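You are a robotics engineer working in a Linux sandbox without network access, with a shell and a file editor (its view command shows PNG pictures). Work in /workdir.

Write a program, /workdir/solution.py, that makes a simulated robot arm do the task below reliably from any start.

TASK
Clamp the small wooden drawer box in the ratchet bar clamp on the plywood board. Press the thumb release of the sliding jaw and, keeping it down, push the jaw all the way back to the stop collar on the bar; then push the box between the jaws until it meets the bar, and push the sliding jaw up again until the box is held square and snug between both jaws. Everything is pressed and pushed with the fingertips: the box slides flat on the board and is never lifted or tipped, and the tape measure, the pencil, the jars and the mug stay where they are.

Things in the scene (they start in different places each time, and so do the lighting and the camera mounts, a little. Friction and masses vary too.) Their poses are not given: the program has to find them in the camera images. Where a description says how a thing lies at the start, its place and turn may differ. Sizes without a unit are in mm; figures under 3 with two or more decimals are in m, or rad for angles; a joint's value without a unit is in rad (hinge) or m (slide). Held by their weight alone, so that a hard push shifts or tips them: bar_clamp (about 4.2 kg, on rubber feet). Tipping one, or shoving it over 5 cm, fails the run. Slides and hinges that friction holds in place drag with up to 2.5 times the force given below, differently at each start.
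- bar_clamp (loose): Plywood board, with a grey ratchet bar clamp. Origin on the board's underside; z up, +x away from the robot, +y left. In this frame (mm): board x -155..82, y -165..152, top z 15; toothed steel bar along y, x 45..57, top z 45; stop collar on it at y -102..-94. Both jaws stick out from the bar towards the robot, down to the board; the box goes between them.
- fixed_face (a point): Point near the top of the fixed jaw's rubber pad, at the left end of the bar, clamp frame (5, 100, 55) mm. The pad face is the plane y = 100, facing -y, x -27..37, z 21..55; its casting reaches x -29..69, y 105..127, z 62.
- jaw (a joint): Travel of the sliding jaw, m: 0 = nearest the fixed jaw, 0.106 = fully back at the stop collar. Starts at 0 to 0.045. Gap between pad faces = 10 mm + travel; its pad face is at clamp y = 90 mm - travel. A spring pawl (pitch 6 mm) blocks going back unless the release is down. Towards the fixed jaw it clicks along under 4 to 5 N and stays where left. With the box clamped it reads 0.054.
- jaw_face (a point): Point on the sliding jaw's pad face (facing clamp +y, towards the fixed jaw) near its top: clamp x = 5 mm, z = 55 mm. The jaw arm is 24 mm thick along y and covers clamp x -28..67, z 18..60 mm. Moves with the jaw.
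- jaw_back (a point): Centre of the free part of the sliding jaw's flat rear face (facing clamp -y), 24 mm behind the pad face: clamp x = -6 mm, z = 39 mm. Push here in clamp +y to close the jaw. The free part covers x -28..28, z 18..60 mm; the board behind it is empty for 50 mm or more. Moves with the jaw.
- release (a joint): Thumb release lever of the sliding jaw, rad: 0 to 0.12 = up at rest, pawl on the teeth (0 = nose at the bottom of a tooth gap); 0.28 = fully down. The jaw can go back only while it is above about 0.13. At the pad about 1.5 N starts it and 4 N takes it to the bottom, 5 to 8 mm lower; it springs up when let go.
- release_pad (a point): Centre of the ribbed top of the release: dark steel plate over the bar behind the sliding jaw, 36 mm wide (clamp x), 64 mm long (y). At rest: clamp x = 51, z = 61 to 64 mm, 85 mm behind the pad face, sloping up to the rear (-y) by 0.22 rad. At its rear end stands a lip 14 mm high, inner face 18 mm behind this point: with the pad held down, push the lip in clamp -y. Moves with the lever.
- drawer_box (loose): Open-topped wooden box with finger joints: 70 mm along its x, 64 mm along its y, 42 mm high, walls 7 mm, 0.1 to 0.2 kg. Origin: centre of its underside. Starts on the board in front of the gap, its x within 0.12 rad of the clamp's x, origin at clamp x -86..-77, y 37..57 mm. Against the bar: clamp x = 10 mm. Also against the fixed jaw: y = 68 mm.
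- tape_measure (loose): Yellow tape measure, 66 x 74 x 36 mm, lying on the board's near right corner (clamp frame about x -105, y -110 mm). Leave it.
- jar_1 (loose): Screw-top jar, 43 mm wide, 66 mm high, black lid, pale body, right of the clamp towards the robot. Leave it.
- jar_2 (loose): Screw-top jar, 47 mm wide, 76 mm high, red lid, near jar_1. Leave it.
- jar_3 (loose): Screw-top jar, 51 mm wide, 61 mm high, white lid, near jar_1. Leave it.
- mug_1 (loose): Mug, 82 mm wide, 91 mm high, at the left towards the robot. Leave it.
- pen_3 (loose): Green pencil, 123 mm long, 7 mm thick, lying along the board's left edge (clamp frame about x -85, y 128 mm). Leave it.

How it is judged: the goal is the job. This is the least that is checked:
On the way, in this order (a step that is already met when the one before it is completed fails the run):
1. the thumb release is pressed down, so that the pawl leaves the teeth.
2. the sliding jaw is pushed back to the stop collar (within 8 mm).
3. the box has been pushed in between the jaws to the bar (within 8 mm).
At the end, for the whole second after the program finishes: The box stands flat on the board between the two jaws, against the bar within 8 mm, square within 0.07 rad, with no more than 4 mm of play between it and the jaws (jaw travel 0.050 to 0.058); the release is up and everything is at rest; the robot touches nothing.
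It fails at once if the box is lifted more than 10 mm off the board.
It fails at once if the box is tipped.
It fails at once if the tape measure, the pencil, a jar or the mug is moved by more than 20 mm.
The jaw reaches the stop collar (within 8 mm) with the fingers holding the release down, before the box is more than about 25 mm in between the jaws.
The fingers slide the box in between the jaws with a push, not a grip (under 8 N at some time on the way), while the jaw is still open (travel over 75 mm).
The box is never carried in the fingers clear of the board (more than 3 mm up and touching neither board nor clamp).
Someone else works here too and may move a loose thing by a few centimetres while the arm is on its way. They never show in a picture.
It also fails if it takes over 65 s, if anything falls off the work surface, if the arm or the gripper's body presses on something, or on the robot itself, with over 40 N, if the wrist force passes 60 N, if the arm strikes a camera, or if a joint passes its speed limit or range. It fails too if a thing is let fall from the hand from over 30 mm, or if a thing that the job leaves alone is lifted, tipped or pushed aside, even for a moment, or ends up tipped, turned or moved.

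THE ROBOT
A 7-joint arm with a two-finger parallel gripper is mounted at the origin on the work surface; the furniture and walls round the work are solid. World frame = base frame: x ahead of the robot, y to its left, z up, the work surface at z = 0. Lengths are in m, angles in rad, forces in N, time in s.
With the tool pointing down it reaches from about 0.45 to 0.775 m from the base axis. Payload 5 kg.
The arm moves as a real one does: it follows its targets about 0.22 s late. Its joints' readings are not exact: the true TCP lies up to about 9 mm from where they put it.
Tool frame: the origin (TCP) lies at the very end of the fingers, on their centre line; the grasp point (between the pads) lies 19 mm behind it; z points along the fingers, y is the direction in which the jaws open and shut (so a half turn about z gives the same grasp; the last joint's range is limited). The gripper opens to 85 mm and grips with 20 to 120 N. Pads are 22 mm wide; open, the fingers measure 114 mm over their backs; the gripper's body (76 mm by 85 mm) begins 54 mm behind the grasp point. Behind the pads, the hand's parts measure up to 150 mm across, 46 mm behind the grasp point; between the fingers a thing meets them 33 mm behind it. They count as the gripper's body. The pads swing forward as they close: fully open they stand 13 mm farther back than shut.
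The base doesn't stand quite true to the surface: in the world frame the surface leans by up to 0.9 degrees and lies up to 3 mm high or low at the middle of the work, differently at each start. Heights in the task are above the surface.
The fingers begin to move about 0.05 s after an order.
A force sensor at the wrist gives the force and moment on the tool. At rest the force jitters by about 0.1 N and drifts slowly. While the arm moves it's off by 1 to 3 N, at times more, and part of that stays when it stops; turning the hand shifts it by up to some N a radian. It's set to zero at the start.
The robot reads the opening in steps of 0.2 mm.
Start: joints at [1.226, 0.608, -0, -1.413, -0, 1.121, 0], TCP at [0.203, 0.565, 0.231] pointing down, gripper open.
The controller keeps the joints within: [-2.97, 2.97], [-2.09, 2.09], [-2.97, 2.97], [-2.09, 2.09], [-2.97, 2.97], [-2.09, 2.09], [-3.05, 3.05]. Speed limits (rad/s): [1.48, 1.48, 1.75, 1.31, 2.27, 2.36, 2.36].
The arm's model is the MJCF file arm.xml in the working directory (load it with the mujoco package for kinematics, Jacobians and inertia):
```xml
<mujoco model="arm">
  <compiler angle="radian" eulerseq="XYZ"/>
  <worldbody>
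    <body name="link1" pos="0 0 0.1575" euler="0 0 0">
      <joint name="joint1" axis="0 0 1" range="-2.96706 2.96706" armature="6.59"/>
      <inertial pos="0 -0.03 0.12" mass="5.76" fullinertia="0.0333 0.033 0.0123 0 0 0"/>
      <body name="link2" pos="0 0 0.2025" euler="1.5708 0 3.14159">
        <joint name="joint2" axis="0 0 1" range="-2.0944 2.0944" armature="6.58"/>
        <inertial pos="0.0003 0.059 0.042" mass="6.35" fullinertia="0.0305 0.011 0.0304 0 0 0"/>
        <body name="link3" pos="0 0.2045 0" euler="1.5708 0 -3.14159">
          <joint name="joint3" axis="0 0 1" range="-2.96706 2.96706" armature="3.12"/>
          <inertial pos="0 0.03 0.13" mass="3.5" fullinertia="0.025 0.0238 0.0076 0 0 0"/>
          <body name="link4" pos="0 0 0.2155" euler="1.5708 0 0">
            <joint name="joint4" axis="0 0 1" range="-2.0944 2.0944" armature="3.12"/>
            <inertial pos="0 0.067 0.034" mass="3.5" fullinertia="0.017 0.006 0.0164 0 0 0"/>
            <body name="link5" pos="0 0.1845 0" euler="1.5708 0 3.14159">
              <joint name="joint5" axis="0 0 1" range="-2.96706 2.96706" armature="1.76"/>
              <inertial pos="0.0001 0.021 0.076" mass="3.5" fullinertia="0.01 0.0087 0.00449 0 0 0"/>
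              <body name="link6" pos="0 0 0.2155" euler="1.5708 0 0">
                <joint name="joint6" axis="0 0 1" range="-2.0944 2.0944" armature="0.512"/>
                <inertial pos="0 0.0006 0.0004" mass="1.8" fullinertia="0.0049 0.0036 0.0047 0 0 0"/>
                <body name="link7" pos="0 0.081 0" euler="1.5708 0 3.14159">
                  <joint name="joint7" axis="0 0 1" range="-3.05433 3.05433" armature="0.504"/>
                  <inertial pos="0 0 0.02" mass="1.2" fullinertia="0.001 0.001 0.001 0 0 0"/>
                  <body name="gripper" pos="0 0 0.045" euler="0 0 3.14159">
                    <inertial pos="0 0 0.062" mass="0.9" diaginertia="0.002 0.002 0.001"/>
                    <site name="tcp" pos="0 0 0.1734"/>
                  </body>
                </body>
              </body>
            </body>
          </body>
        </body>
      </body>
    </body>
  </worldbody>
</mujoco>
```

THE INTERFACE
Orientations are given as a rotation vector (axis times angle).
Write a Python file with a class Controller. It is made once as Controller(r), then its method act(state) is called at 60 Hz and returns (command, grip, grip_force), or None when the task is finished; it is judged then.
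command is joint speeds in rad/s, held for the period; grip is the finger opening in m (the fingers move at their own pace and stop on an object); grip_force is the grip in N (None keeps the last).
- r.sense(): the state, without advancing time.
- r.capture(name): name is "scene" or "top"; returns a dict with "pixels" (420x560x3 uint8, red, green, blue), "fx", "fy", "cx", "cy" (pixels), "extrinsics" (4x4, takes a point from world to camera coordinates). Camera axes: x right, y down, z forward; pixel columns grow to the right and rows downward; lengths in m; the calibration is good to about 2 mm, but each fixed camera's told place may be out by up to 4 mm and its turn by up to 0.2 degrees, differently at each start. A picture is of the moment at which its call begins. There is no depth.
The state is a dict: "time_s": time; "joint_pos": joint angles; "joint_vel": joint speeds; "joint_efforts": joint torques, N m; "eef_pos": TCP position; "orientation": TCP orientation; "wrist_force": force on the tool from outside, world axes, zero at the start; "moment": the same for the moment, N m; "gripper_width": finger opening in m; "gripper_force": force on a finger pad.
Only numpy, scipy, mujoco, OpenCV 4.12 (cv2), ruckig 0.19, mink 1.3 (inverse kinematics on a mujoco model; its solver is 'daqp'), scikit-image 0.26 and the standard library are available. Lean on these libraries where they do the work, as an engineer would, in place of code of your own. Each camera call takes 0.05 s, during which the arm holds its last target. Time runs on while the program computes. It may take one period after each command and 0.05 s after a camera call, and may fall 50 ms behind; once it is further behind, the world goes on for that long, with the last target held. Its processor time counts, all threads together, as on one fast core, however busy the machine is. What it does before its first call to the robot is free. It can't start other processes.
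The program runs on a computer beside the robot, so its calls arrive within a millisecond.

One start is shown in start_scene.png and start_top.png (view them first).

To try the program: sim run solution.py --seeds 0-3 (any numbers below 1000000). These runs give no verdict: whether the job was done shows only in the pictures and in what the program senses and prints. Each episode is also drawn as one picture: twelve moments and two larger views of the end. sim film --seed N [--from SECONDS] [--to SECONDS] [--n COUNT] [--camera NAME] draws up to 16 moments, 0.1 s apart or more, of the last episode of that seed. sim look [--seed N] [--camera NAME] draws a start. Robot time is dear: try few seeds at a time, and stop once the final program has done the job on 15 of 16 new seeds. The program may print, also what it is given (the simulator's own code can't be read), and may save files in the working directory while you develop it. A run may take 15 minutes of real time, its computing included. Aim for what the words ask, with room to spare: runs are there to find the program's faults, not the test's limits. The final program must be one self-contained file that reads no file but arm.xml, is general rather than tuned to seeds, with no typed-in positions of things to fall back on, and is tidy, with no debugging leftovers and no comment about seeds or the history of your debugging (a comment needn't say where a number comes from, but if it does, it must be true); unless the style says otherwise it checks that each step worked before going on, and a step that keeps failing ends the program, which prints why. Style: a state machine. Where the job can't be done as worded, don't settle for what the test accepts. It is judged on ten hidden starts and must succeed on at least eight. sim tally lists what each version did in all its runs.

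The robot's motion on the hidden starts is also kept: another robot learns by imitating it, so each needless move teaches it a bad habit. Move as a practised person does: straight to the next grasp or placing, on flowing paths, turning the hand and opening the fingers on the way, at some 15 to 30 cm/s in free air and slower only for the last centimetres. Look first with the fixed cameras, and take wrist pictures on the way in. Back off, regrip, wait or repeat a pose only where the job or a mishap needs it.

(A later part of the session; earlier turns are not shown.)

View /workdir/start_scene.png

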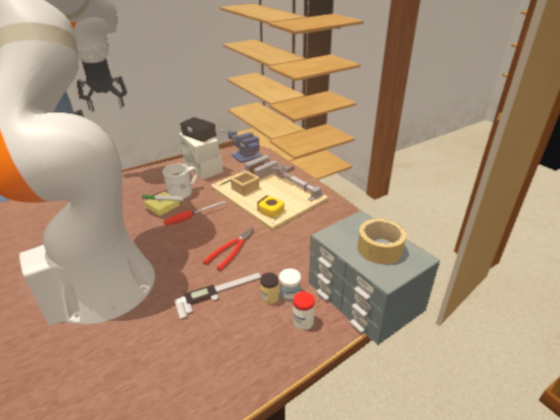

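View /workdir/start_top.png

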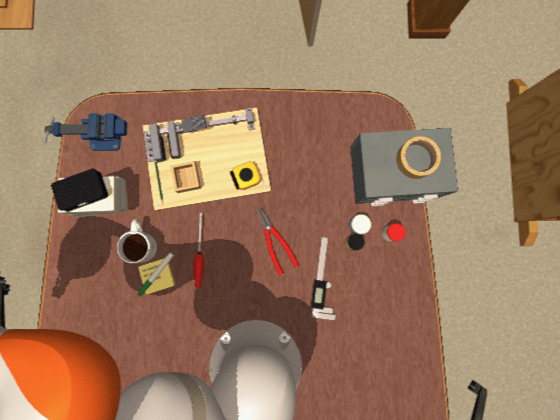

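```bash
cd /workdir; cat > dev/chroma.py <<'E'
import pickle,glob,cv2,numpy as np
fs=sorted(glob.glob('data/g*.pkl'))
R=[]
for f in fs[:4]:
    d=pickle.load(open(f,'rb'))
    row=[]
    for a in (d['top'][0]['pixels'][80:240,150:330],d['scene'][0]['pixels'][110:270,190:370]):
        a=np.log(cv2.GaussianBlur(a.astype(np.float32),(0,0),0.6)+5)
        for m in ((a[...,1]-a[...,2])/0.6,(a[...,0]-a[...,1])/0.5):
            row.append(cv2.resize(np.clip(m*255,0,255).astype(np.uint8),None,fx=2.4,fy=2.4,interpolation=cv2.INTER_CUBIC))
    R.append(np.hstack(row))
cv2.imwrite('pics/z.png',cv2.applyColorMap(np.vstack(R),cv2.COLORMAP_TURBO))
E
python3 dev/chroma.py
cat > dev/step.py <<'E'
import numpy as np, pickle
class Controller:
    def __init__(s, r):
        s.r=r; s.k=0; s.log=[]
    def act(s, st):
        s.k+=1; c=np.zeros(7)
        if 10<=s.k<50: c[0]=-0.3
        if s.k==35: s.r.capture('top')
        if 90<=s.k<92: c[1]=-0.6
        if 130<=s.k<160: c[3]=0.2
        s.log.append((st,c))
        if s.k>200:
            pickle.dump(s.log,open('data/step.pkl','wb')); return None
        return c,0.0 if s.k>20 else .085,20
E
sim run dev/step.py --seeds 0; sim look --seed 0 --camera foo; python3 -c "
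import pickle,numpy as np
np.set_printoptions(precision=4,suppress=True,linewidth=200)
L=pickle.load(open('data/step.pkl','rb'));q0=L[0][0]['joint_pos'];T=np.zeros(7)
for st,c in L:
    print('%.3f'%st['time_s'],T[[0,1,3]],(st['joint_pos']-q0)[[0,1,3]],st['joint_vel'][[0,1,3]],st['wrist_force'].round(1),round(st['gripper_width'],4),round(st['gripper_force'],1));T+=c/60
"; python3 -c "import matplotlib; print('mpl')"
```

View /workdir/pics/z.png

```text
seed 0: ran (4.68 s)
  peaks (forces smoothed over 0.04 s; joint_speed as a share of its limit): {'wrist_N': 1.59, 'joint_speed': 0.19}
seed 0 drawn, picture: /workdir/pics/film_5_0.png
1 run
0.000 [0. 0. 0.] [0. 0. 0.] [-0.0031 -0.0012 -0.0002] [0. 0. 0.] 0.0853 0.0
0.017 [0. 0. 0.] [0. 0. 0.] [-0.0008 -0.0004  0.0021] [0.1 0.  0. ] 0.0853 0.0
0.033 [0. 0. 0.] [ 0.  0. -0.] [ 0.0013 -0.0003 -0.0012] [ 0.2  0.1 -0. ] 0.0853 0.0
0.050 [0. 0. 0.] [-0.  0. -0.] [ 0.0029  0.0016 -0.0011] [-0. -0.  0.] 0.0853 0.0
0.067 [0. 0. 0.] [0. 0. 0.] [ 0.0016  0.0006 -0.001 ] [ 0.   0.1 -0.1] 0.0851 0.0
0.083 [0. 0. 0.] [0. 0. 0.] [0.0016 0.0003 0.0007] [-0.1 -0.2  0. ] 0.0851 0.0
0.100 [0. 0. 0.] [ 0. -0. -0.] [-0.0006 -0.0021  0.0001] [-0.  -0.1  0. ] 0.0849 0.0
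0.117 [0. 0. 0.] [ 0.  0. -0.] [ 0.0013 -0.0011 -0.0017] [ 0.1  0.  -0. ] 0.0849 0.0
0.133 [0. 0. 0.] [-0.  0.  0.] [ 0.0028 -0.0002  0.0014] [-0.1 -0.1  0.1] 0.0849 0.0
0.150 [0. 0. 0.] [ 0.  0. -0.] [ 0.0037 -0.0009  0.0016] [-0.   0.1 -0.1] 0.0849 0.0
0.167 [-0.005  0.     0.   ] [ 0.  0. -0.] [-0.001   0.0008 -0.    ] [0.1 0.  0. ] 0.0849 0.0
0.183 [-0.01  0.    0.  ] [ 0. -0. -0.] [ 0.0008 -0.0001  0.0032] [ 0.1  0.1 -0. ] 0.0849 0.0
0.200 [-0.015  0.     0.   ] [0. 0. 0.] [ 0.0013 -0.0009  0.0017] [-0.2  0.  -0.1] 0.0849 0.0
0.217 [-0.02  0.    0.  ] [-0.0002  0.      0.    ] [-0.0049 -0.0006 -0.0021] [-0.7  0.4 -0. ] 0.0849 0.0
0.233 [-0.025  0.     0.   ] [-0.0004 -0.     -0.    ] [-0.0247 -0.0015  0.0028] [-1.6  0.5 -0.1] 0.0849 0.0
0.250 [-0.03  0.    0.  ] [-0.001  0.    -0.   ] [-0.0467  0.0006 -0.0014] [-1.4  0.7 -0.1] 0.0849 0.0
0.267 [-0.035  0.     0.   ] [-0.002  0.    -0.   ] [-0.0677  0.0026  0.0005] [-1.6  0.4 -0.3] 0.0849 0.0
0.283 [-0.04  0.    0.  ] [-0.0033 -0.     -0.    ] [-0.0899  0.0001 -0.0001] [-1.4 -0.3 -0.1] 0.0849 0.0
0.300 [-0.045  0.     0.   ] [-0.005  0.    -0.   ] [-0.1147 -0.001  -0.0001] [-2.   0.9  0.4] 0.0849 0.0
0.317 [-0.05  0.    0.  ] [-0.0071 -0.      0.    ] [-0.1365 -0.0039  0.0021] [-1.6  0.9  0.9] 0.0849 0.0
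0.333 [-0.055  0.     0.   ] [-0.0095  0.      0.    ] [-0.1519  0.0013  0.0011] [-1.8  1.1  0.4] 0.0849 0.0
0.350 [-0.06  0.    0.  ] [-0.0122  0.     -0.    ] [-0.1695  0.001   0.0004] [-1.2  2.3  1. ] 0.0849 0.0
0.367 [-0.065  0.     0.   ] [-0.0153 -0.      0.    ] [-0.1872  0.0009  0.0009] [-1.7  2.   0.9] 0.0849 0.0
0.383 [-0.07  0.    0.  ] [-0.0185 -0.     -0.    ] [-0.2029 -0.0008  0.0014] [-2.3  0.8  1.2] 0.0849 0.0
0.400 [-0.075  0.     0.   ] [-0.022  0.     0.   ] [-0.2168  0.0001  0.    ] [-2.   0.5  0.6] 0.0836 0.0
0.417 [-0.08  0.    0.  ] [-0.0257  0.      0.    ] [-0.2264 -0.0004 -0.0004] [-2.   0.4 -0. ] 0.0815 0.0
0.433 [-0.085  0.     0.   ] [-0.0296 -0.     -0.    ] [-0.2369  0.0034  0.0006] [-0.8 -0.3  0.9] 0.0794 0.0
0.450 [-0.09  0.    0.  ] [-0.0336  0.      0.    ] [-0.2444  0.0009  0.0004] [-0.1  0.6  1. ] 0.0773 0.0
0.467 [-0.095  0.     0.   ] [-0.0377  0.      0.    ] [-0.2532 -0.0007 -0.0018] [-0.3  0.3  0.1] 0.0751 0.0
0.483 [-0.1  0.   0. ] [-0.042  0.     0.   ] [-0.2615  0.0022  0.0004] [-0.   0.   0.5] 0.0728 0.0
0.500 [-0.105  0.     0.   ] [-0.0463 -0.     -0.    ] [-0.2658  0.001  -0.001 ] [-0.5  0.5  0.6] 0.0705 0.0
0.517 [-0.11  0.    0.  ] [-0.0508  0.      0.    ] [-0.2668  0.0008 -0.0007] [-0.3  0.6 -0.8] 0.0682 0.0
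0.533 [-0.115  0.     0.   ] [-0.0553 -0.      0.    ] [-0.2733  0.0022 -0.0016] [-0.6  1.1 -2.1] 0.0657 0.0
0.550 [-0.12  0.    0.  ] [-0.0599  0.      0.    ] [-0.2786 -0.003   0.0008] [-0.4  0.8 -1.6] 0.0635 0.0
0.567 [-0.125  0.     0.   ] [-0.0645  0.      0.    ] [-0.2807  0.002   0.0017] [-0.1  1.5 -1.9] 0.061 0.0
0.633 [-0.13  0.    0.  ] [-0.0835  0.      0.    ] [-0.281  -0.0006  0.0021] [-0.1  1.  -0.8] 0.0511 0.0
0.650 [-0.135  0.     0.   ] [-0.088  0.     0.   ] [-0.2637  0.0025  0.0015] [0.6 1.1 0.1] 0.0486 0.0
0.667 [-0.14  0.    0.  ] [-0.0923  0.      0.    ] [-0.2502 -0.0023 -0.0019] [1.2 0.1 0.6] 0.046 0.0
0.683 [-0.145  0.     0.   ] [-0.0963  0.     -0.    ] [-0.2339  0.0001  0.0023] [-0.8  0.2  0.3] 0.0435 0.0
0.700 [-0.15  0.    0.  ] [-0.1001  0.     -0.    ] [-0.2273  0.0018  0.0014] [-0.7 -0.2  0.1] 0.0409 0.0
0.717 [-0.155  0.     0.   ] [-0.104  0.    -0.   ] [-0.226   0.0015 -0.0001] [-1.  -0.7 -0. ] 0.0382 0.0
0.733 [-0.16  0.    0.  ] [-0.1078  0.      0.    ] [-0.2303  0.      0.0002] [-1.4 -0.6 -0.1] 0.0357 0.0
0.750 [-0.165  0.     0.   ] [-0.1116  0.     -0.    ] [-0.2324  0.0008 -0.0001] [-2.2 -0.8  0.8] 0.0331 0.0
0.767 [-0.17  0.    0.  ] [-0.1155  0.     -0.    ] [-0.2421 -0.0004 -0.    ] [-2.3 -0.2  1.5] 0.0304 0.0
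0.783 [-0.175  0.     0.   ] [-0.1195  0.      0.    ] [-0.243  -0.0003 -0.0039] [-1.7  0.3  0.2] 0.0277 0.0
0.800 [-0.18  0.    0.  ] [-0.1237  0.     -0.    ] [-0.2488 -0.0003 -0.0026] [-1.1  0.6 -0.8] 0.0251 0.0
0.817 [-0.185  0.     0.   ] [-0.1279  0.     -0.    ] [-0.2542 -0.0006 -0.0008] [-2.1  0.1  0.6] 0.0224 0.0
0.833 [-0.19  0.    0.  ] [-0.1322  0.     -0.    ] [-0.2617  0.001  -0.0007] [-1.8 -0.5  0.1] 0.0198 0.0
0.850 [-0.195  0.     0.   ] [-0.1366  0.      0.    ] [-0.2656 -0.0022 -0.0015] [-0.1 -1.   0.1] 0.0171 0.0
0.867 [-0.2  0.   0. ] [-0.141  0.    -0.   ] [-0.2677 -0.0017 -0.0001] [-0.6 -0.5 -0.8] 0.0144 0.0
0.883 [-0.2  0.   0. ] [-0.1455  0.      0.    ] [-0.2745 -0.0013 -0.0011] [-1.1 -0.5 -0.7] 0.0118 0.0
0.900 [-0.2  0.   0. ] [-0.1501  0.      0.    ] [-0.276  -0.0012 -0.0013] [-1.  -0.6 -0.4] 0.0093 0.0
0.917 [-0.2  0.   0. ] [-0.1547 -0.      0.    ] [-0.2789  0.0007  0.    ] [-0.5 -0.5 -1.6] 0.0068 0.0
0.933 [-0.2  0.   0. ] [-0.1593  0.     -0.    ] [-0.2734 -0.0001 -0.0011] [ 0.4 -0.6 -1.5] 0.0042 0.0
0.950 [-0.2  0.   0. ] [-0.1638  0.     -0.    ] [-0.2578  0.001  -0.0004] [ 0.4 -1.4 -1. ] 0.0017 0.0
0.967 [-0.2  0.   0. ] [-0.1679  0.     -0.    ] [-0.2399  0.0009  0.0025] [ 0.1 -1.5 -1. ] 0.0006 0.0
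0.983 [-0.2  0.   0. ] [-0.1718 -0.      0.    ] [-0.2215 -0.0024  0.0015] [ 0.6 -1.5 -1.2] 0.0002 0.0
1.000 [-0.2  0.   0. ] [-0.1752  0.      0.    ] [-0.1961 -0.0007 -0.0047] [ 1.8 -0.5 -0.8] 0.0 0.0
1.017 [-0.2  0.   0. ] [-0.1784  0.      0.    ] [-0.1771 -0.0015 -0.0023] [ 2.5 -0.5 -0.2] 0.0 0.0
1.033 [-0.2  0.   0. ] [-0.1812 -0.      0.    ] [-0.1585 -0.0003 -0.0014] [ 1.6 -0.   0.8] 0.0 0.0
1.050 [-0.2  0.   0. ] [-0.1836  0.      0.    ] [-0.1378  0.0005 -0.0012] [ 1.2 -0.5  0.3] 0.0 0.0
1.067 [-0.2  0.   0. ] [-0.1858  0.      0.    ] [-0.1197 -0.0007  0.001 ] [0.9 0.6 0. ] 0.0 0.0
1.083 [-0.2  0.   0. ] [-0.1877 -0.      0.    ] [-0.1068  0.0014  0.0001] [0.9 0.3 0.3] 0.0 0.0
1.100 [-0.2  0.   0. ] [-0.1893  0.     -0.    ] [-0.0931  0.0002 -0.0014] [ 0.9 -0.5 -0.3] 0.0 0.0
1.117 [-0.2  0.   0. ] [-0.1908  0.     -0.    ] [-0.0842  0.0015  0.0009] [ 0.3  0.1 -0.1] 0.0 0.0
1.133 [-0.2  0.   0. ] [-0.1921  0.     -0.    ] [-0.0692  0.001  -0.0002] [ 1.1  0.1 -0.2] 0.0 0.0
1.150 [-0.2  0.   0. ] [-0.1932  0.     -0.    ] [-0.0598  0.0009  0.0005] [ 1.  -0.2 -0.1] 0.0 0.0
1.167 [-0.2  0.   0. ] [-0.1941  0.     -0.    ] [-0.0543 -0.0005 -0.0008] [ 0.8 -0.3 -0.4] 0.0 0.0
1.183 [-0.2  0.   0. ] [-0.1949 -0.     -0.    ] [-0.046   0.0029 -0.001 ] [ 0.7 -0.5  0. ] 0.0 0.0
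1.200 [-0.2  0.   0. ] [-0.1956  0.      0.    ] [-0.0417  0.0025  0.0016] [ 0.9  0.3 -0.3] 0.0 0.0
1.217 [-0.2  0.   0. ] [-0.1962  0.     -0.    ] [-0.0354  0.0017  0.0008] [ 0.8  0.1 -0.5] 0.0 0.0
1.233 [-0.2  0.   0. ] [-0.1968  0.     -0.    ] [-0.0267  0.0003  0.0006] [ 0.4 -0.1 -0.2] 0.0 0.0
1.250 [-0.2  0.   0. ] [-0.1972  0.     -0.    ] [-0.0254  0.0021  0.0006] [ 0.2 -0.1 -0.1] 0.0 0.0
1.267 [-0.2  0.   0. ] [-0.1976  0.      0.    ] [-0.023  -0.0007 -0.0026] [ 0.2 -0.  -0.1] 0.0 0.0
1.283 [-0.2  0.   0. ] [-0.1979  0.      0.    ] [-0.0183 -0.0016 -0.0016] [-0.  -0.1  0.1] 0.0 0.0
1.300 [-0.2  0.   0. ] [-0.1982  0.     -0.    ] [-0.0177 -0.0005  0.0008] [-0.1 -0.2 -0.1] 0.0 0.0
1.317 [-0.2  0.   0. ] [-0.1985 -0.      0.    ] [-0.0142 -0.0011 -0.0011] [-0.2 -0.1 -0.2] 0.0 0.0
1.333 [-0.2  0.   0. ] [-0.1987  0.      0.    ] [-0.013   0.0007 -0.0002] [-0.2  0.1 -0.1] 0.0 0.0
1.350 [-0.2  0.   0. ] [-0.1989  0.     -0.    ] [-0.0089 -0.0004  0.    ] [ 0.1  0.  -0.3] 0.0 0.0
1.367 [-0.2  0.   0. ] [-0.199  0.    -0.   ] [-0.009   0.0028  0.0013] [-0.   0.5 -0. ] 0.0 0.0
1.383 [-0.2  0.   0. ] [-0.1992 -0.     -0.    ] [-0.0055 -0.0019  0.0021] [0.1 0.2 0. ] 0.0 0.0
1.400 [-0.2  0.   0. ] [-0.1993 -0.     -0.    ] [-0.0049  0.0009  0.0005] [ 0.1  0.3 -0.2] 0.0 0.0
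1.417 [-0.2  0.   0. ] [-0.1994  0.     -0.    ] [-0.004  -0.0029 -0.0018] [ 0.   0.1 -0.2] 0.0 0.0
1.433 [-0.2  0.   0. ] [-0.1995  0.      0.    ] [-0.0041  0.0001  0.0021] [ 0.1 -0.2 -0.1] 0.0 0.0
1.450 [-0.2  0.   0. ] [-0.1996  0.      0.    ] [-0.0059  0.0025 -0.002 ] [ 0.1 -0.1 -0.1] 0.0 0.0
1.467 [-0.2  0.   0. ] [-0.1996 -0.      0.    ] [-0.0029 -0.0007  0.0012] [ 0.1  0.1 -0.1] 0.0 0.0
1.483 [-0.2  0.   0. ] [-0.1997 -0.     -0.    ] [-0.0038  0.0022 -0.0016] [0.1 0.1 0. ] 0.0 0.0
1.500 [-0.2  0.   0. ] [-0.1997 -0.     -0.    ] [-0.0005 -0.0013 -0.0017] [ 0.1  0.2 -0.1] 0.0 0.0
1.517 [-0.2  0.   0. ] [-0.1998  0.     -0.    ] [-0.0006  0.0011  0.0013] [ 0.1  0.1 -0.1] 0.0 0.0
1.533 [-0.2  0.   0. ] [-0.1998  0.     -0.    ] [-0.0016  0.0007  0.0004] [ 0.   0.2 -0.1] 0.0 0.0
1.550 [-0.2  -0.01  0.  ] [-0.1998 -0.     -0.    ] [ 0.0006 -0.0043  0.0011] [ 0.1  0.1 -0.1] 0.0 0.0
1.567 [-0.2  -0.02  0.  ] [-0.1998 -0.     -0.    ] [ 0.     -0.0009  0.0011] [ 0.   0.  -0.1] 0.0 0.0
1.583 [-0.2  -0.02  0.  ] [-0.1999 -0.     -0.    ] [-0.0032 -0.0038 -0.0008] [ 0.2  0.3 -0.1] 0.0 0.0
1.600 [-0.2  -0.02  0.  ] [-0.1999 -0.0002 -0.    ] [-0.0033 -0.0168 -0.0033] [ 0.2  0.5 -1.8] 0.0 0.0
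1.617 [-0.2  -0.02  0.  ] [-0.1999 -0.0007 -0.0001] [-0.0017 -0.0492 -0.0047] [-0.   0.4 -2.3] 0.0 0.0
1.633 [-0.2  -0.02  0.  ] [-0.1999 -0.0017 -0.0002] [ 0.0028 -0.0744 -0.0015] [ 0.2  0.  -1.1] 0.0 0.0
1.650 [-0.2  -0.02  0.  ] [-0.1999 -0.003  -0.0002] [ 0.0005 -0.0844  0.0044] [ 0.3  0.5 -0.3] 0.0 0.0
1.667 [-0.2  -0.02  0.  ] [-0.1999 -0.0046 -0.0001] [-0.0031 -0.0906  0.0047] [ 0.6 -0.4 -0.3] 0.0 0.0
1.683 [-0.2  -0.02  0.  ] [-0.1999 -0.0061 -0.0001] [ 0.0003 -0.0922  0.0036] [-0.2  0.  -0.1] 0.0 0.0
1.700 [-0.2  -0.02  0.  ] [-0.2    -0.0076 -0.0001] [-0.0012 -0.0906  0.0038] [0.1 0.  0.2] 0.0 0.0
1.717 [-0.2  -0.02  0.  ] [-0.1999 -0.009  -0.    ] [-0.0016 -0.0834  0.0016] [0.5 0.9 0.3] 0.0 0.0
1.733 [-0.2  -0.02  0.  ] [-0.2    -0.0103  0.    ] [-0.002  -0.0749  0.0005] [0.6 0.5 0.4] 0.0 0.0
1.750 [-0.2  -0.02  0.  ] [-0.2    -0.0115  0.    ] [-0.0021 -0.068   0.0007] [0.2 0.5 0.2] 0.0 0.0
1.767 [-0.2  -0.02  0.  ] [-0.2    -0.0126  0.    ] [ 0.0002 -0.0592  0.0001] [-0.1  0.9 -0.1] 0.0 0.0
1.783 [-0.2  -0.02  0.  ] [-0.1999 -0.0135  0.    ] [ 0.0002 -0.0559  0.0016] [-0.9  0.3  0.1] 0.0 0.0
1.800 [-0.2  -0.02  0.  ] [-0.2    -0.0144  0.0001] [ 0.0003 -0.0469  0.0004] [-0.2  0.3  0.2] 0.0 0.0
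1.817 [-0.2  -0.02  0.  ] [-0.2    -0.0151  0.    ] [ 0.0024 -0.0453 -0.0015] [ 0.   0.1 -0.1] 0.0 0.0
1.833 [-0.2  -0.02  0.  ] [-0.2    -0.0158  0.0001] [-0.0009 -0.0349  0.001 ] [0.1 0.1 0.2] 0.0 0.0
1.850 [-0.2  -0.02  0.  ] [-0.2    -0.0164  0.    ] [-0.0004 -0.0315 -0.0023] [ 0.4  0.  -0. ] 0.0 0.0
1.867 [-0.2  -0.02  0.  ] [-0.2    -0.0168  0.    ] [-0.0022 -0.0263  0.001 ] [ 0.4 -0.1  0.3] 0.0 0.0
1.883 [-0.2  -0.02  0.  ] [-0.2    -0.0173  0.    ] [ 0.0001 -0.0248 -0.0012] [ 0.3 -0.1 -0. ] 0.0 0.0
1.900 [-0.2  -0.02  0.  ] [-0.2    -0.0176  0.    ] [ 0.0006 -0.0198 -0.0024] [0.3 0.  0.1] 0.0 0.0
1.917 [-0.2  -0.02  0.  ] [-0.2    -0.018   0.0001] [-0.0002 -0.0172 -0.0036] [ 0.4 -0.1  0.2] 0.0 0.0
1.933 [-0.2  -0.02  0.  ] [-0.2    -0.0183  0.    ] [-0.0011 -0.0172  0.0004] [0.5 0.1 0.1] 0.0 0.0
1.950 [-0.2  -0.02  0.  ] [-0.2    -0.0185  0.    ] [-0.0003 -0.0145 -0.0021] [ 0.6  0.1 -0.1] 0.0 0.0
1.967 [-0.2  -0.02  0.  ] [-0.2    -0.0187  0.    ] [-0.0011 -0.0123 -0.001 ] [ 0.4 -0.1 -0.1] 0.0 0.0
1.983 [-0.2  -0.02  0.  ] [-0.2    -0.0189  0.    ] [-0.     -0.0078 -0.0014] [ 0.2 -0.1 -0. ] 0.0 0.0
2.000 [-0.2  -0.02  0.  ] [-0.2   -0.019  0.   ] [ 0.0017 -0.0074  0.0035] [ 0.2 -0.   0. ] 0.0 0.0
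2.017 [-0.2  -0.02  0.  ] [-0.2    -0.0192 -0.    ] [ 0.0005 -0.0094 -0.0005] [0.1 0.1 0. ] 0.0 0.0
2.033 [-0.2  -0.02  0.  ] [-0.2    -0.0193 -0.    ] [-0.0016 -0.0066  0.0017] [ 0.4  0.3 -0.1] 0.0 0.0
2.050 [-0.2  -0.02  0.  ] [-0.2    -0.0194 -0.    ] [ 0.     -0.0074  0.0031] [ 0.3  0.1 -0.2] 0.0 0.0
2.067 [-0.2  -0.02  0.  ] [-0.2    -0.0195  0.    ] [ 0.0005 -0.0071 -0.0033] [ 0.2 -0.1 -0.3] 0.0 0.0
2.083 [-0.2  -0.02  0.  ] [-0.2    -0.0196 -0.    ] [ 0.0006 -0.003  -0.0031] [ 0.1 -0.  -0.1] 0.0 0.0
2.100 [-0.2  -0.02  0.  ] [-0.2    -0.0196  0.    ] [-0.0009 -0.0014 -0.001 ] [ 0.1  0.1 -0.1] 0.0 0.0
2.117 [-0.2  -0.02  0.  ] [-0.2    -0.0197  0.    ] [ 0.0002  0.0004 -0.0001] [ 0.   0.1 -0.1] 0.0 0.0
2.133 [-0.2  -0.02  0.  ] [-0.2    -0.0197  0.    ] [-0.001  -0.0031 -0.0007] [ 0.1  0.1 -0.2] 0.0 0.0
2.150 [-0.2  -0.02  0.  ] [-0.2    -0.0198  0.    ] [-0.0026 -0.005  -0.0012] [ 0.   0.2 -0.4] 0.0 0.0
2.167 [-0.2  -0.02  0.  ] [-0.2    -0.0198 -0.    ] [-0.0004 -0.0064  0.0005] [ 0.   0.1 -0.3] 0.0 0.0
2.183 [-0.2  -0.02  0.  ] [-0.2    -0.0198  0.    ] [-0.0007 -0.0034 -0.0014] [-0.   0.2 -0.3] 0.0 0.0
2.200 [-0.2  -0.02  0.  ] [-0.2    -0.0198 -0.    ] [ 0.0006 -0.0019 -0.0029] [-0.1  0.1 -0.3] 0.0 0.0
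2.217 [-0.2    -0.02    0.0033] [-0.2    -0.0199  0.    ] [-0.0007 -0.0024  0.0011] [-0.   0.1 -0.3] 0.0 0.0
2.233 [-0.2    -0.02    0.0067] [-0.2    -0.0199  0.    ] [ 0.0025 -0.0005  0.0017] [ 0.   0.2 -0.3] 0.0 0.0
2.250 [-0.2  -0.02  0.01] [-0.2    -0.0199  0.    ] [ 0.0007  0.0009 -0.0019] [-0.   0.2 -0.3] 0.0 0.0
2.267 [-0.2    -0.02    0.0133] [-0.2    -0.0199  0.0001] [-0.0018 -0.0026  0.0058] [-0.1 -0.1 -0.4] 0.0 0.0
2.283 [-0.2    -0.02    0.0167] [-0.2    -0.0199  0.0002] [0.0013 0.0015 0.0161] [-0.  -0.1 -0.6] 0.0 0.0
2.300 [-0.2  -0.02  0.02] [-0.2    -0.0199  0.0006] [ 0.0021 -0.0011  0.0318] [-0.3  0.  -0.6] 0.0 0.0
2.317 [-0.2    -0.02    0.0233] [-0.2    -0.0199  0.0013] [-0.0002  0.0031  0.0469] [-0.4  0.1 -0.2] 0.0 0.0
2.333 [-0.2    -0.02    0.0267] [-0.2    -0.0199  0.0022] [-0.0003 -0.0008  0.0646] [ 0.   0.3 -0.8] 0.0 0.0
2.350 [-0.2  -0.02  0.03] [-0.2    -0.0199  0.0034] [ 0.0006 -0.0009  0.0765] [-0.1 -0.4 -1.1] 0.0 0.0
2.367 [-0.2    -0.02    0.0333] [-0.2    -0.0199  0.0048] [ 0.0007 -0.0009  0.0899] [-0.6 -0.4 -1.1] 0.0 0.0
2.383 [-0.2    -0.02    0.0367] [-0.2    -0.0199  0.0064] [-0.0022  0.0015  0.1045] [-0.6 -0.9 -1.2] 0.0 0.0
2.400 [-0.2  -0.02  0.04] [-0.2    -0.0199  0.0082] [0.     0.0008 0.1158] [-0.1 -0.5 -1.2] 0.0 0.0
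2.417 [-0.2    -0.02    0.0433] [-0.2    -0.0199  0.0102] [-0.0007  0.0008  0.1246] [ 0.1 -0.1 -0.6] 0.0 0.0
2.433 [-0.2    -0.02    0.0467] [-0.2    -0.0199  0.0124] [0.002  0.0008 0.1373] [ 0.3 -0.1 -1.3] 0.0 0.0
2.450 [-0.2  -0.02  0.05] [-0.2    -0.0199  0.0147] [ 0.0021 -0.002   0.1426] [-0.2  0.5 -0.7] 0.0 0.0
2.467 [-0.2    -0.02    0.0533] [-0.2    -0.0199  0.0172] [-0.0005 -0.0007  0.1503] [-0.   0.1 -0.3] 0.0 0.0
2.483 [-0.2    -0.02    0.0567] [-0.2    -0.02    0.0198] [-0.0001 -0.0007  0.1556] [-0.5 -0.4 -0.6] 0.0 0.0
2.500 [-0.2  -0.02  0.06] [-0.2    -0.0199  0.0224] [-0.0001  0.0027  0.1649] [-0.5 -0.3 -0.7] 0.0 0.0
2.517 [-0.2    -0.02    0.0633] [-0.2    -0.0199  0.0252] [-0.0016  0.      0.1673] [-0.7 -0.5 -0.6] 0.0 0.0
2.533 [-0.2    -0.02    0.0667] [-0.2   -0.02   0.028] [-0.002  -0.0011  0.1708] [-2.  -0.4  0. ] 0.0 0.0
2.550 [-0.2  -0.02  0.07] [-0.2    -0.0199  0.0309] [-0.0011  0.0015  0.1724] [-0.2 -0.1 -0.3] 0.0 0.0
2.567 [-0.2    -0.02    0.0733] [-0.2    -0.02    0.0339] [0.0001 0.0008 0.1804] [ 0.1 -0.4  0.3] 0.0 0.0
2.583 [-0.2    -0.02    0.0767] [-0.2    -0.02    0.0369] [-0.0005 -0.0014  0.1808] [-0.3 -0.2  0.1] 0.0 0.0
2.600 [-0.2  -0.02  0.08] [-0.2  -0.02  0.04] [ 0.0007 -0.0005  0.1841] [-0.4 -0.9 -0.3] 0.0 0.0
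2.617 [-0.2    -0.02    0.0833] [-0.2    -0.02    0.0431] [-0.0008 -0.0005  0.1869] [-0.1 -0.3 -0.4] 0.0 0.0
2.633 [-0.2    -0.02    0.0867] [-0.2    -0.02    0.0462] [-0.0009 -0.0001  0.1889] [ 0.  -0.3 -0.1] 0.0 0.0
2.650 [-0.2  -0.02  0.09] [-0.2    -0.02    0.0494] [-0.0032 -0.0001  0.191 ] [ 0.5 -0.1  0.1] 0.0 0.0
2.667 [-0.2    -0.02    0.0933] [-0.2    -0.02    0.0525] [0.0029 0.0003 0.1898] [ 0.1  0.  -0.4] 0.0 0.0
2.683 [-0.2    -0.02    0.0967] [-0.2    -0.02    0.0557] [-0.0013 -0.      0.1917] [-0.1  0.1 -0.9] 0.0 0.0
2.700 [-0.2  -0.02  0.1 ] [-0.2   -0.02   0.059] [-0.0029 -0.0002  0.1944] [-0.   0.8 -0.9] 0.0 0.0
2.717 [-0.2  -0.02  0.1 ] [-0.2    -0.02    0.0622] [-0.0009 -0.0015  0.1948] [ 0.6  1.4 -1.2] 0.0 0.0
2.733 [-0.2  -0.02  0.1 ] [-0.2    -0.02    0.0655] [-0.0002 -0.0001  0.1956] [ 0.9  0.9 -1.5] 0.0 0.0
2.750 [-0.2  -0.02  0.1 ] [-0.2    -0.02    0.0687] [ 0.003  -0.002   0.1968] [ 0.8  1.1 -1.2] 0.0 0.0
2.767 [-0.2  -0.02  0.1 ] [-0.2    -0.02    0.0719] [ 0.0003 -0.0021  0.1912] [ 1.3  1.7 -0.8] 0.0 0.0
2.783 [-0.2  -0.02  0.1 ] [-0.2   -0.02   0.075] [ 0.0013 -0.0007  0.1792] [ 1.6  0.5 -0.9] 0.0 0.0
2.800 [-0.2  -0.02  0.1 ] [-0.2    -0.02    0.0779] [-0.0008 -0.0018  0.1636] [ 1.2  0.5 -0.4] 0.0 0.0
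2.817 [-0.2  -0.02  0.1 ] [-0.2    -0.02    0.0805] [ 0.0014 -0.0014  0.1509] [0.6 0.8 0.6] 0.0 0.0
2.833 [-0.2  -0.02  0.1 ] [-0.2    -0.02    0.0829] [0.0016 0.0004 0.1385] [0.6 1.2 0.7] 0.0 0.0
2.850 [-0.2  -0.02  0.1 ] [-0.2    -0.02    0.0851] [0.0006 0.     0.1185] [ 0.7 -0.3  1.2] 0.0 0.0
2.867 [-0.2  -0.02  0.1 ] [-0.2    -0.0201  0.087 ] [-0.0006  0.0004  0.1083] [ 0.4 -0.1  0.9] 0.0 0.0
2.883 [-0.2  -0.02  0.1 ] [-0.2    -0.0201  0.0887] [-0.0003  0.0011  0.0953] [ 0.4 -0.4  0.8] 0.0 0.0
2.900 [-0.2  -0.02  0.1 ] [-0.2    -0.0201  0.0901] [0.0029 0.0026 0.0844] [ 0.7 -0.1  0.8] 0.0 0.0
2.917 [-0.2  -0.02  0.1 ] [-0.2    -0.02    0.0915] [-0.0002  0.0003  0.0746] [1.  0.3 0.3] 0.0 0.0
2.933 [-0.2  -0.02  0.1 ] [-0.2    -0.02    0.0926] [-0.0028  0.002   0.0658] [0.4 0.6 0.5] 0.0 0.0
2.950 [-0.2  -0.02  0.1 ] [-0.2    -0.02    0.0936] [-0.0004  0.0001  0.0538] [0.6 0.3 0.6] 0.0 0.0
2.967 [-0.2  -0.02  0.1 ] [-0.2    -0.0201  0.0945] [0.0016 0.0017 0.05  ] [0.5 0.5 0.8] 0.0 0.0
2.983 [-0.2  -0.02  0.1 ] [-0.2    -0.02    0.0952] [ 0.0025 -0.0008  0.0405] [ 0.3 -0.2  0.5] 0.0 0.0
3.000 [-0.2  -0.02  0.1 ] [-0.2    -0.02    0.0959] [-0.0001 -0.0003  0.0389] [-0.1 -0.6  0.5] 0.0 0.0
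3.017 [-0.2  -0.02  0.1 ] [-0.2    -0.02    0.0965] [-0.0007 -0.0022  0.0309] [-0.2 -0.7  0.7] 0.0 0.0
3.033 [-0.2  -0.02  0.1 ] [-0.2   -0.02   0.097] [-0.0004  0.0039  0.0283] [ 0.4 -0.2  0.6] 0.0 0.0
3.050 [-0.2  -0.02  0.1 ] [-0.2    -0.02    0.0974] [-0.0008 -0.0032  0.0243] [ 0.2 -0.2  0.4] 0.0 0.0
3.067 [-0.2  -0.02  0.1 ] [-0.2    -0.02    0.0977] [-0.0006 -0.0001  0.0211] [0.2 0.3 0.2] 0.0 0.0
3.083 [-0.2  -0.02  0.1 ] [-0.2    -0.02    0.0981] [-0.0024  0.0022  0.0184] [0.5 0.5 0.2] 0.0 0.0
3.100 [-0.2  -0.02  0.1 ] [-0.2    -0.02    0.0983] [0.0002 0.0013 0.0147] [0.5 0.5 0.2] 0.0 0.0
3.117 [-0.2  -0.02  0.1 ] [-0.2    -0.02    0.0985] [ 0.0024 -0.0007  0.0113] [ 0.4  0.  -0.2] 0.0 0.0
3.133 [-0.2  -0.02  0.1 ] [-0.2    -0.02    0.0988] [-0.0012 -0.0005  0.0135] [ 0.1  0.1 -0.1] 0.0 0.0
3.150 [-0.2  -0.02  0.1 ] [-0.2    -0.02    0.0989] [0.0002 0.     0.0106] [ 0.3 -0.  -0.3] 0.0 0.0
3.167 [-0.2  -0.02  0.1 ] [-0.2    -0.02    0.0991] [-0.0017  0.0002  0.0085] [-0.  -0.  -0.3] 0.0 0.0
3.183 [-0.2  -0.02  0.1 ] [-0.2    -0.02    0.0992] [-0.0009  0.0005  0.0079] [ 0.2 -0.1 -0.2] 0.0 0.0
3.200 [-0.2  -0.02  0.1 ] [-0.2    -0.02    0.0993] [ 0.0014 -0.0002  0.009 ] [ 0.1 -0.2 -0. ] 0.0 0.0
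3.217 [-0.2  -0.02  0.1 ] [-0.2    -0.02    0.0994] [-0.0037 -0.0021  0.0085] [ 0.2 -0.2  0.1] 0.0 0.0
3.233 [-0.2  -0.02  0.1 ] [-0.2    -0.02    0.0995] [0.0014 0.0004 0.0067] [ 0.2 -0.2 -0.3] 0.0 0.0
3.250 [-0.2  -0.02  0.1 ] [-0.2    -0.02    0.0996] [0.0008 0.0004 0.0041] [ 0.2 -0.1  0.1] 0.0 0.0
3.267 [-0.2  -0.02  0.1 ] [-0.2    -0.02    0.0996] [ 0.0003 -0.0041  0.0027] [0.3 0.  0.1] 0.0 0.0
3.283 [-0.2  -0.02  0.1 ] [-0.2    -0.02    0.0997] [-0.0002 -0.0006  0.0006] [ 0.1 -0.1  0. ] 0.0 0.0
3.300 [-0.2  -0.02  0.1 ] [-0.2    -0.02    0.0997] [0.0004 0.0009 0.0021] [ 0.2 -0.1 -0. ] 0.0 0.0
3.317 [-0.2  -0.02  0.1 ] [-0.2    -0.02    0.0998] [-0.0009  0.0012  0.0017] [ 0.2 -0.3 -0.1] 0.0 0.0
3.333 [-0.2  -0.02  0.1 ] [-0.2    -0.02    0.0998] [ 0.0011 -0.0003  0.0008] [ 0.2 -0.1 -0.1] 0.0 0.0
3.350 [-0.2  -0.02  0.1 ] [-0.2    -0.02    0.0998] [0.0011 0.0015 0.0029] [ 0.1 -0.1  0.1] 0.0 0.0
3.367 [-0.2  -0.02  0.1 ] [-0.2    -0.02    0.0998] [-0.0027 -0.0021  0.0018] [ 0.1 -0.2  0.1] 0.0 0.0
3.383 [-0.2  -0.02  0.1 ] [-0.2    -0.02    0.0999] [-0.0044 -0.003   0.0031] [ 0.1 -0.1 -0.2] 0.0 0.0
refused: cameras: scene, top
Traceback (most recent call last):
  File "<string>", line 1, in <module>
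    import matplotlib; print('mpl')
    ^^^^^^^^^^^^^^^^^
ModuleNotFoundError: No module named 'matplotlib'
```

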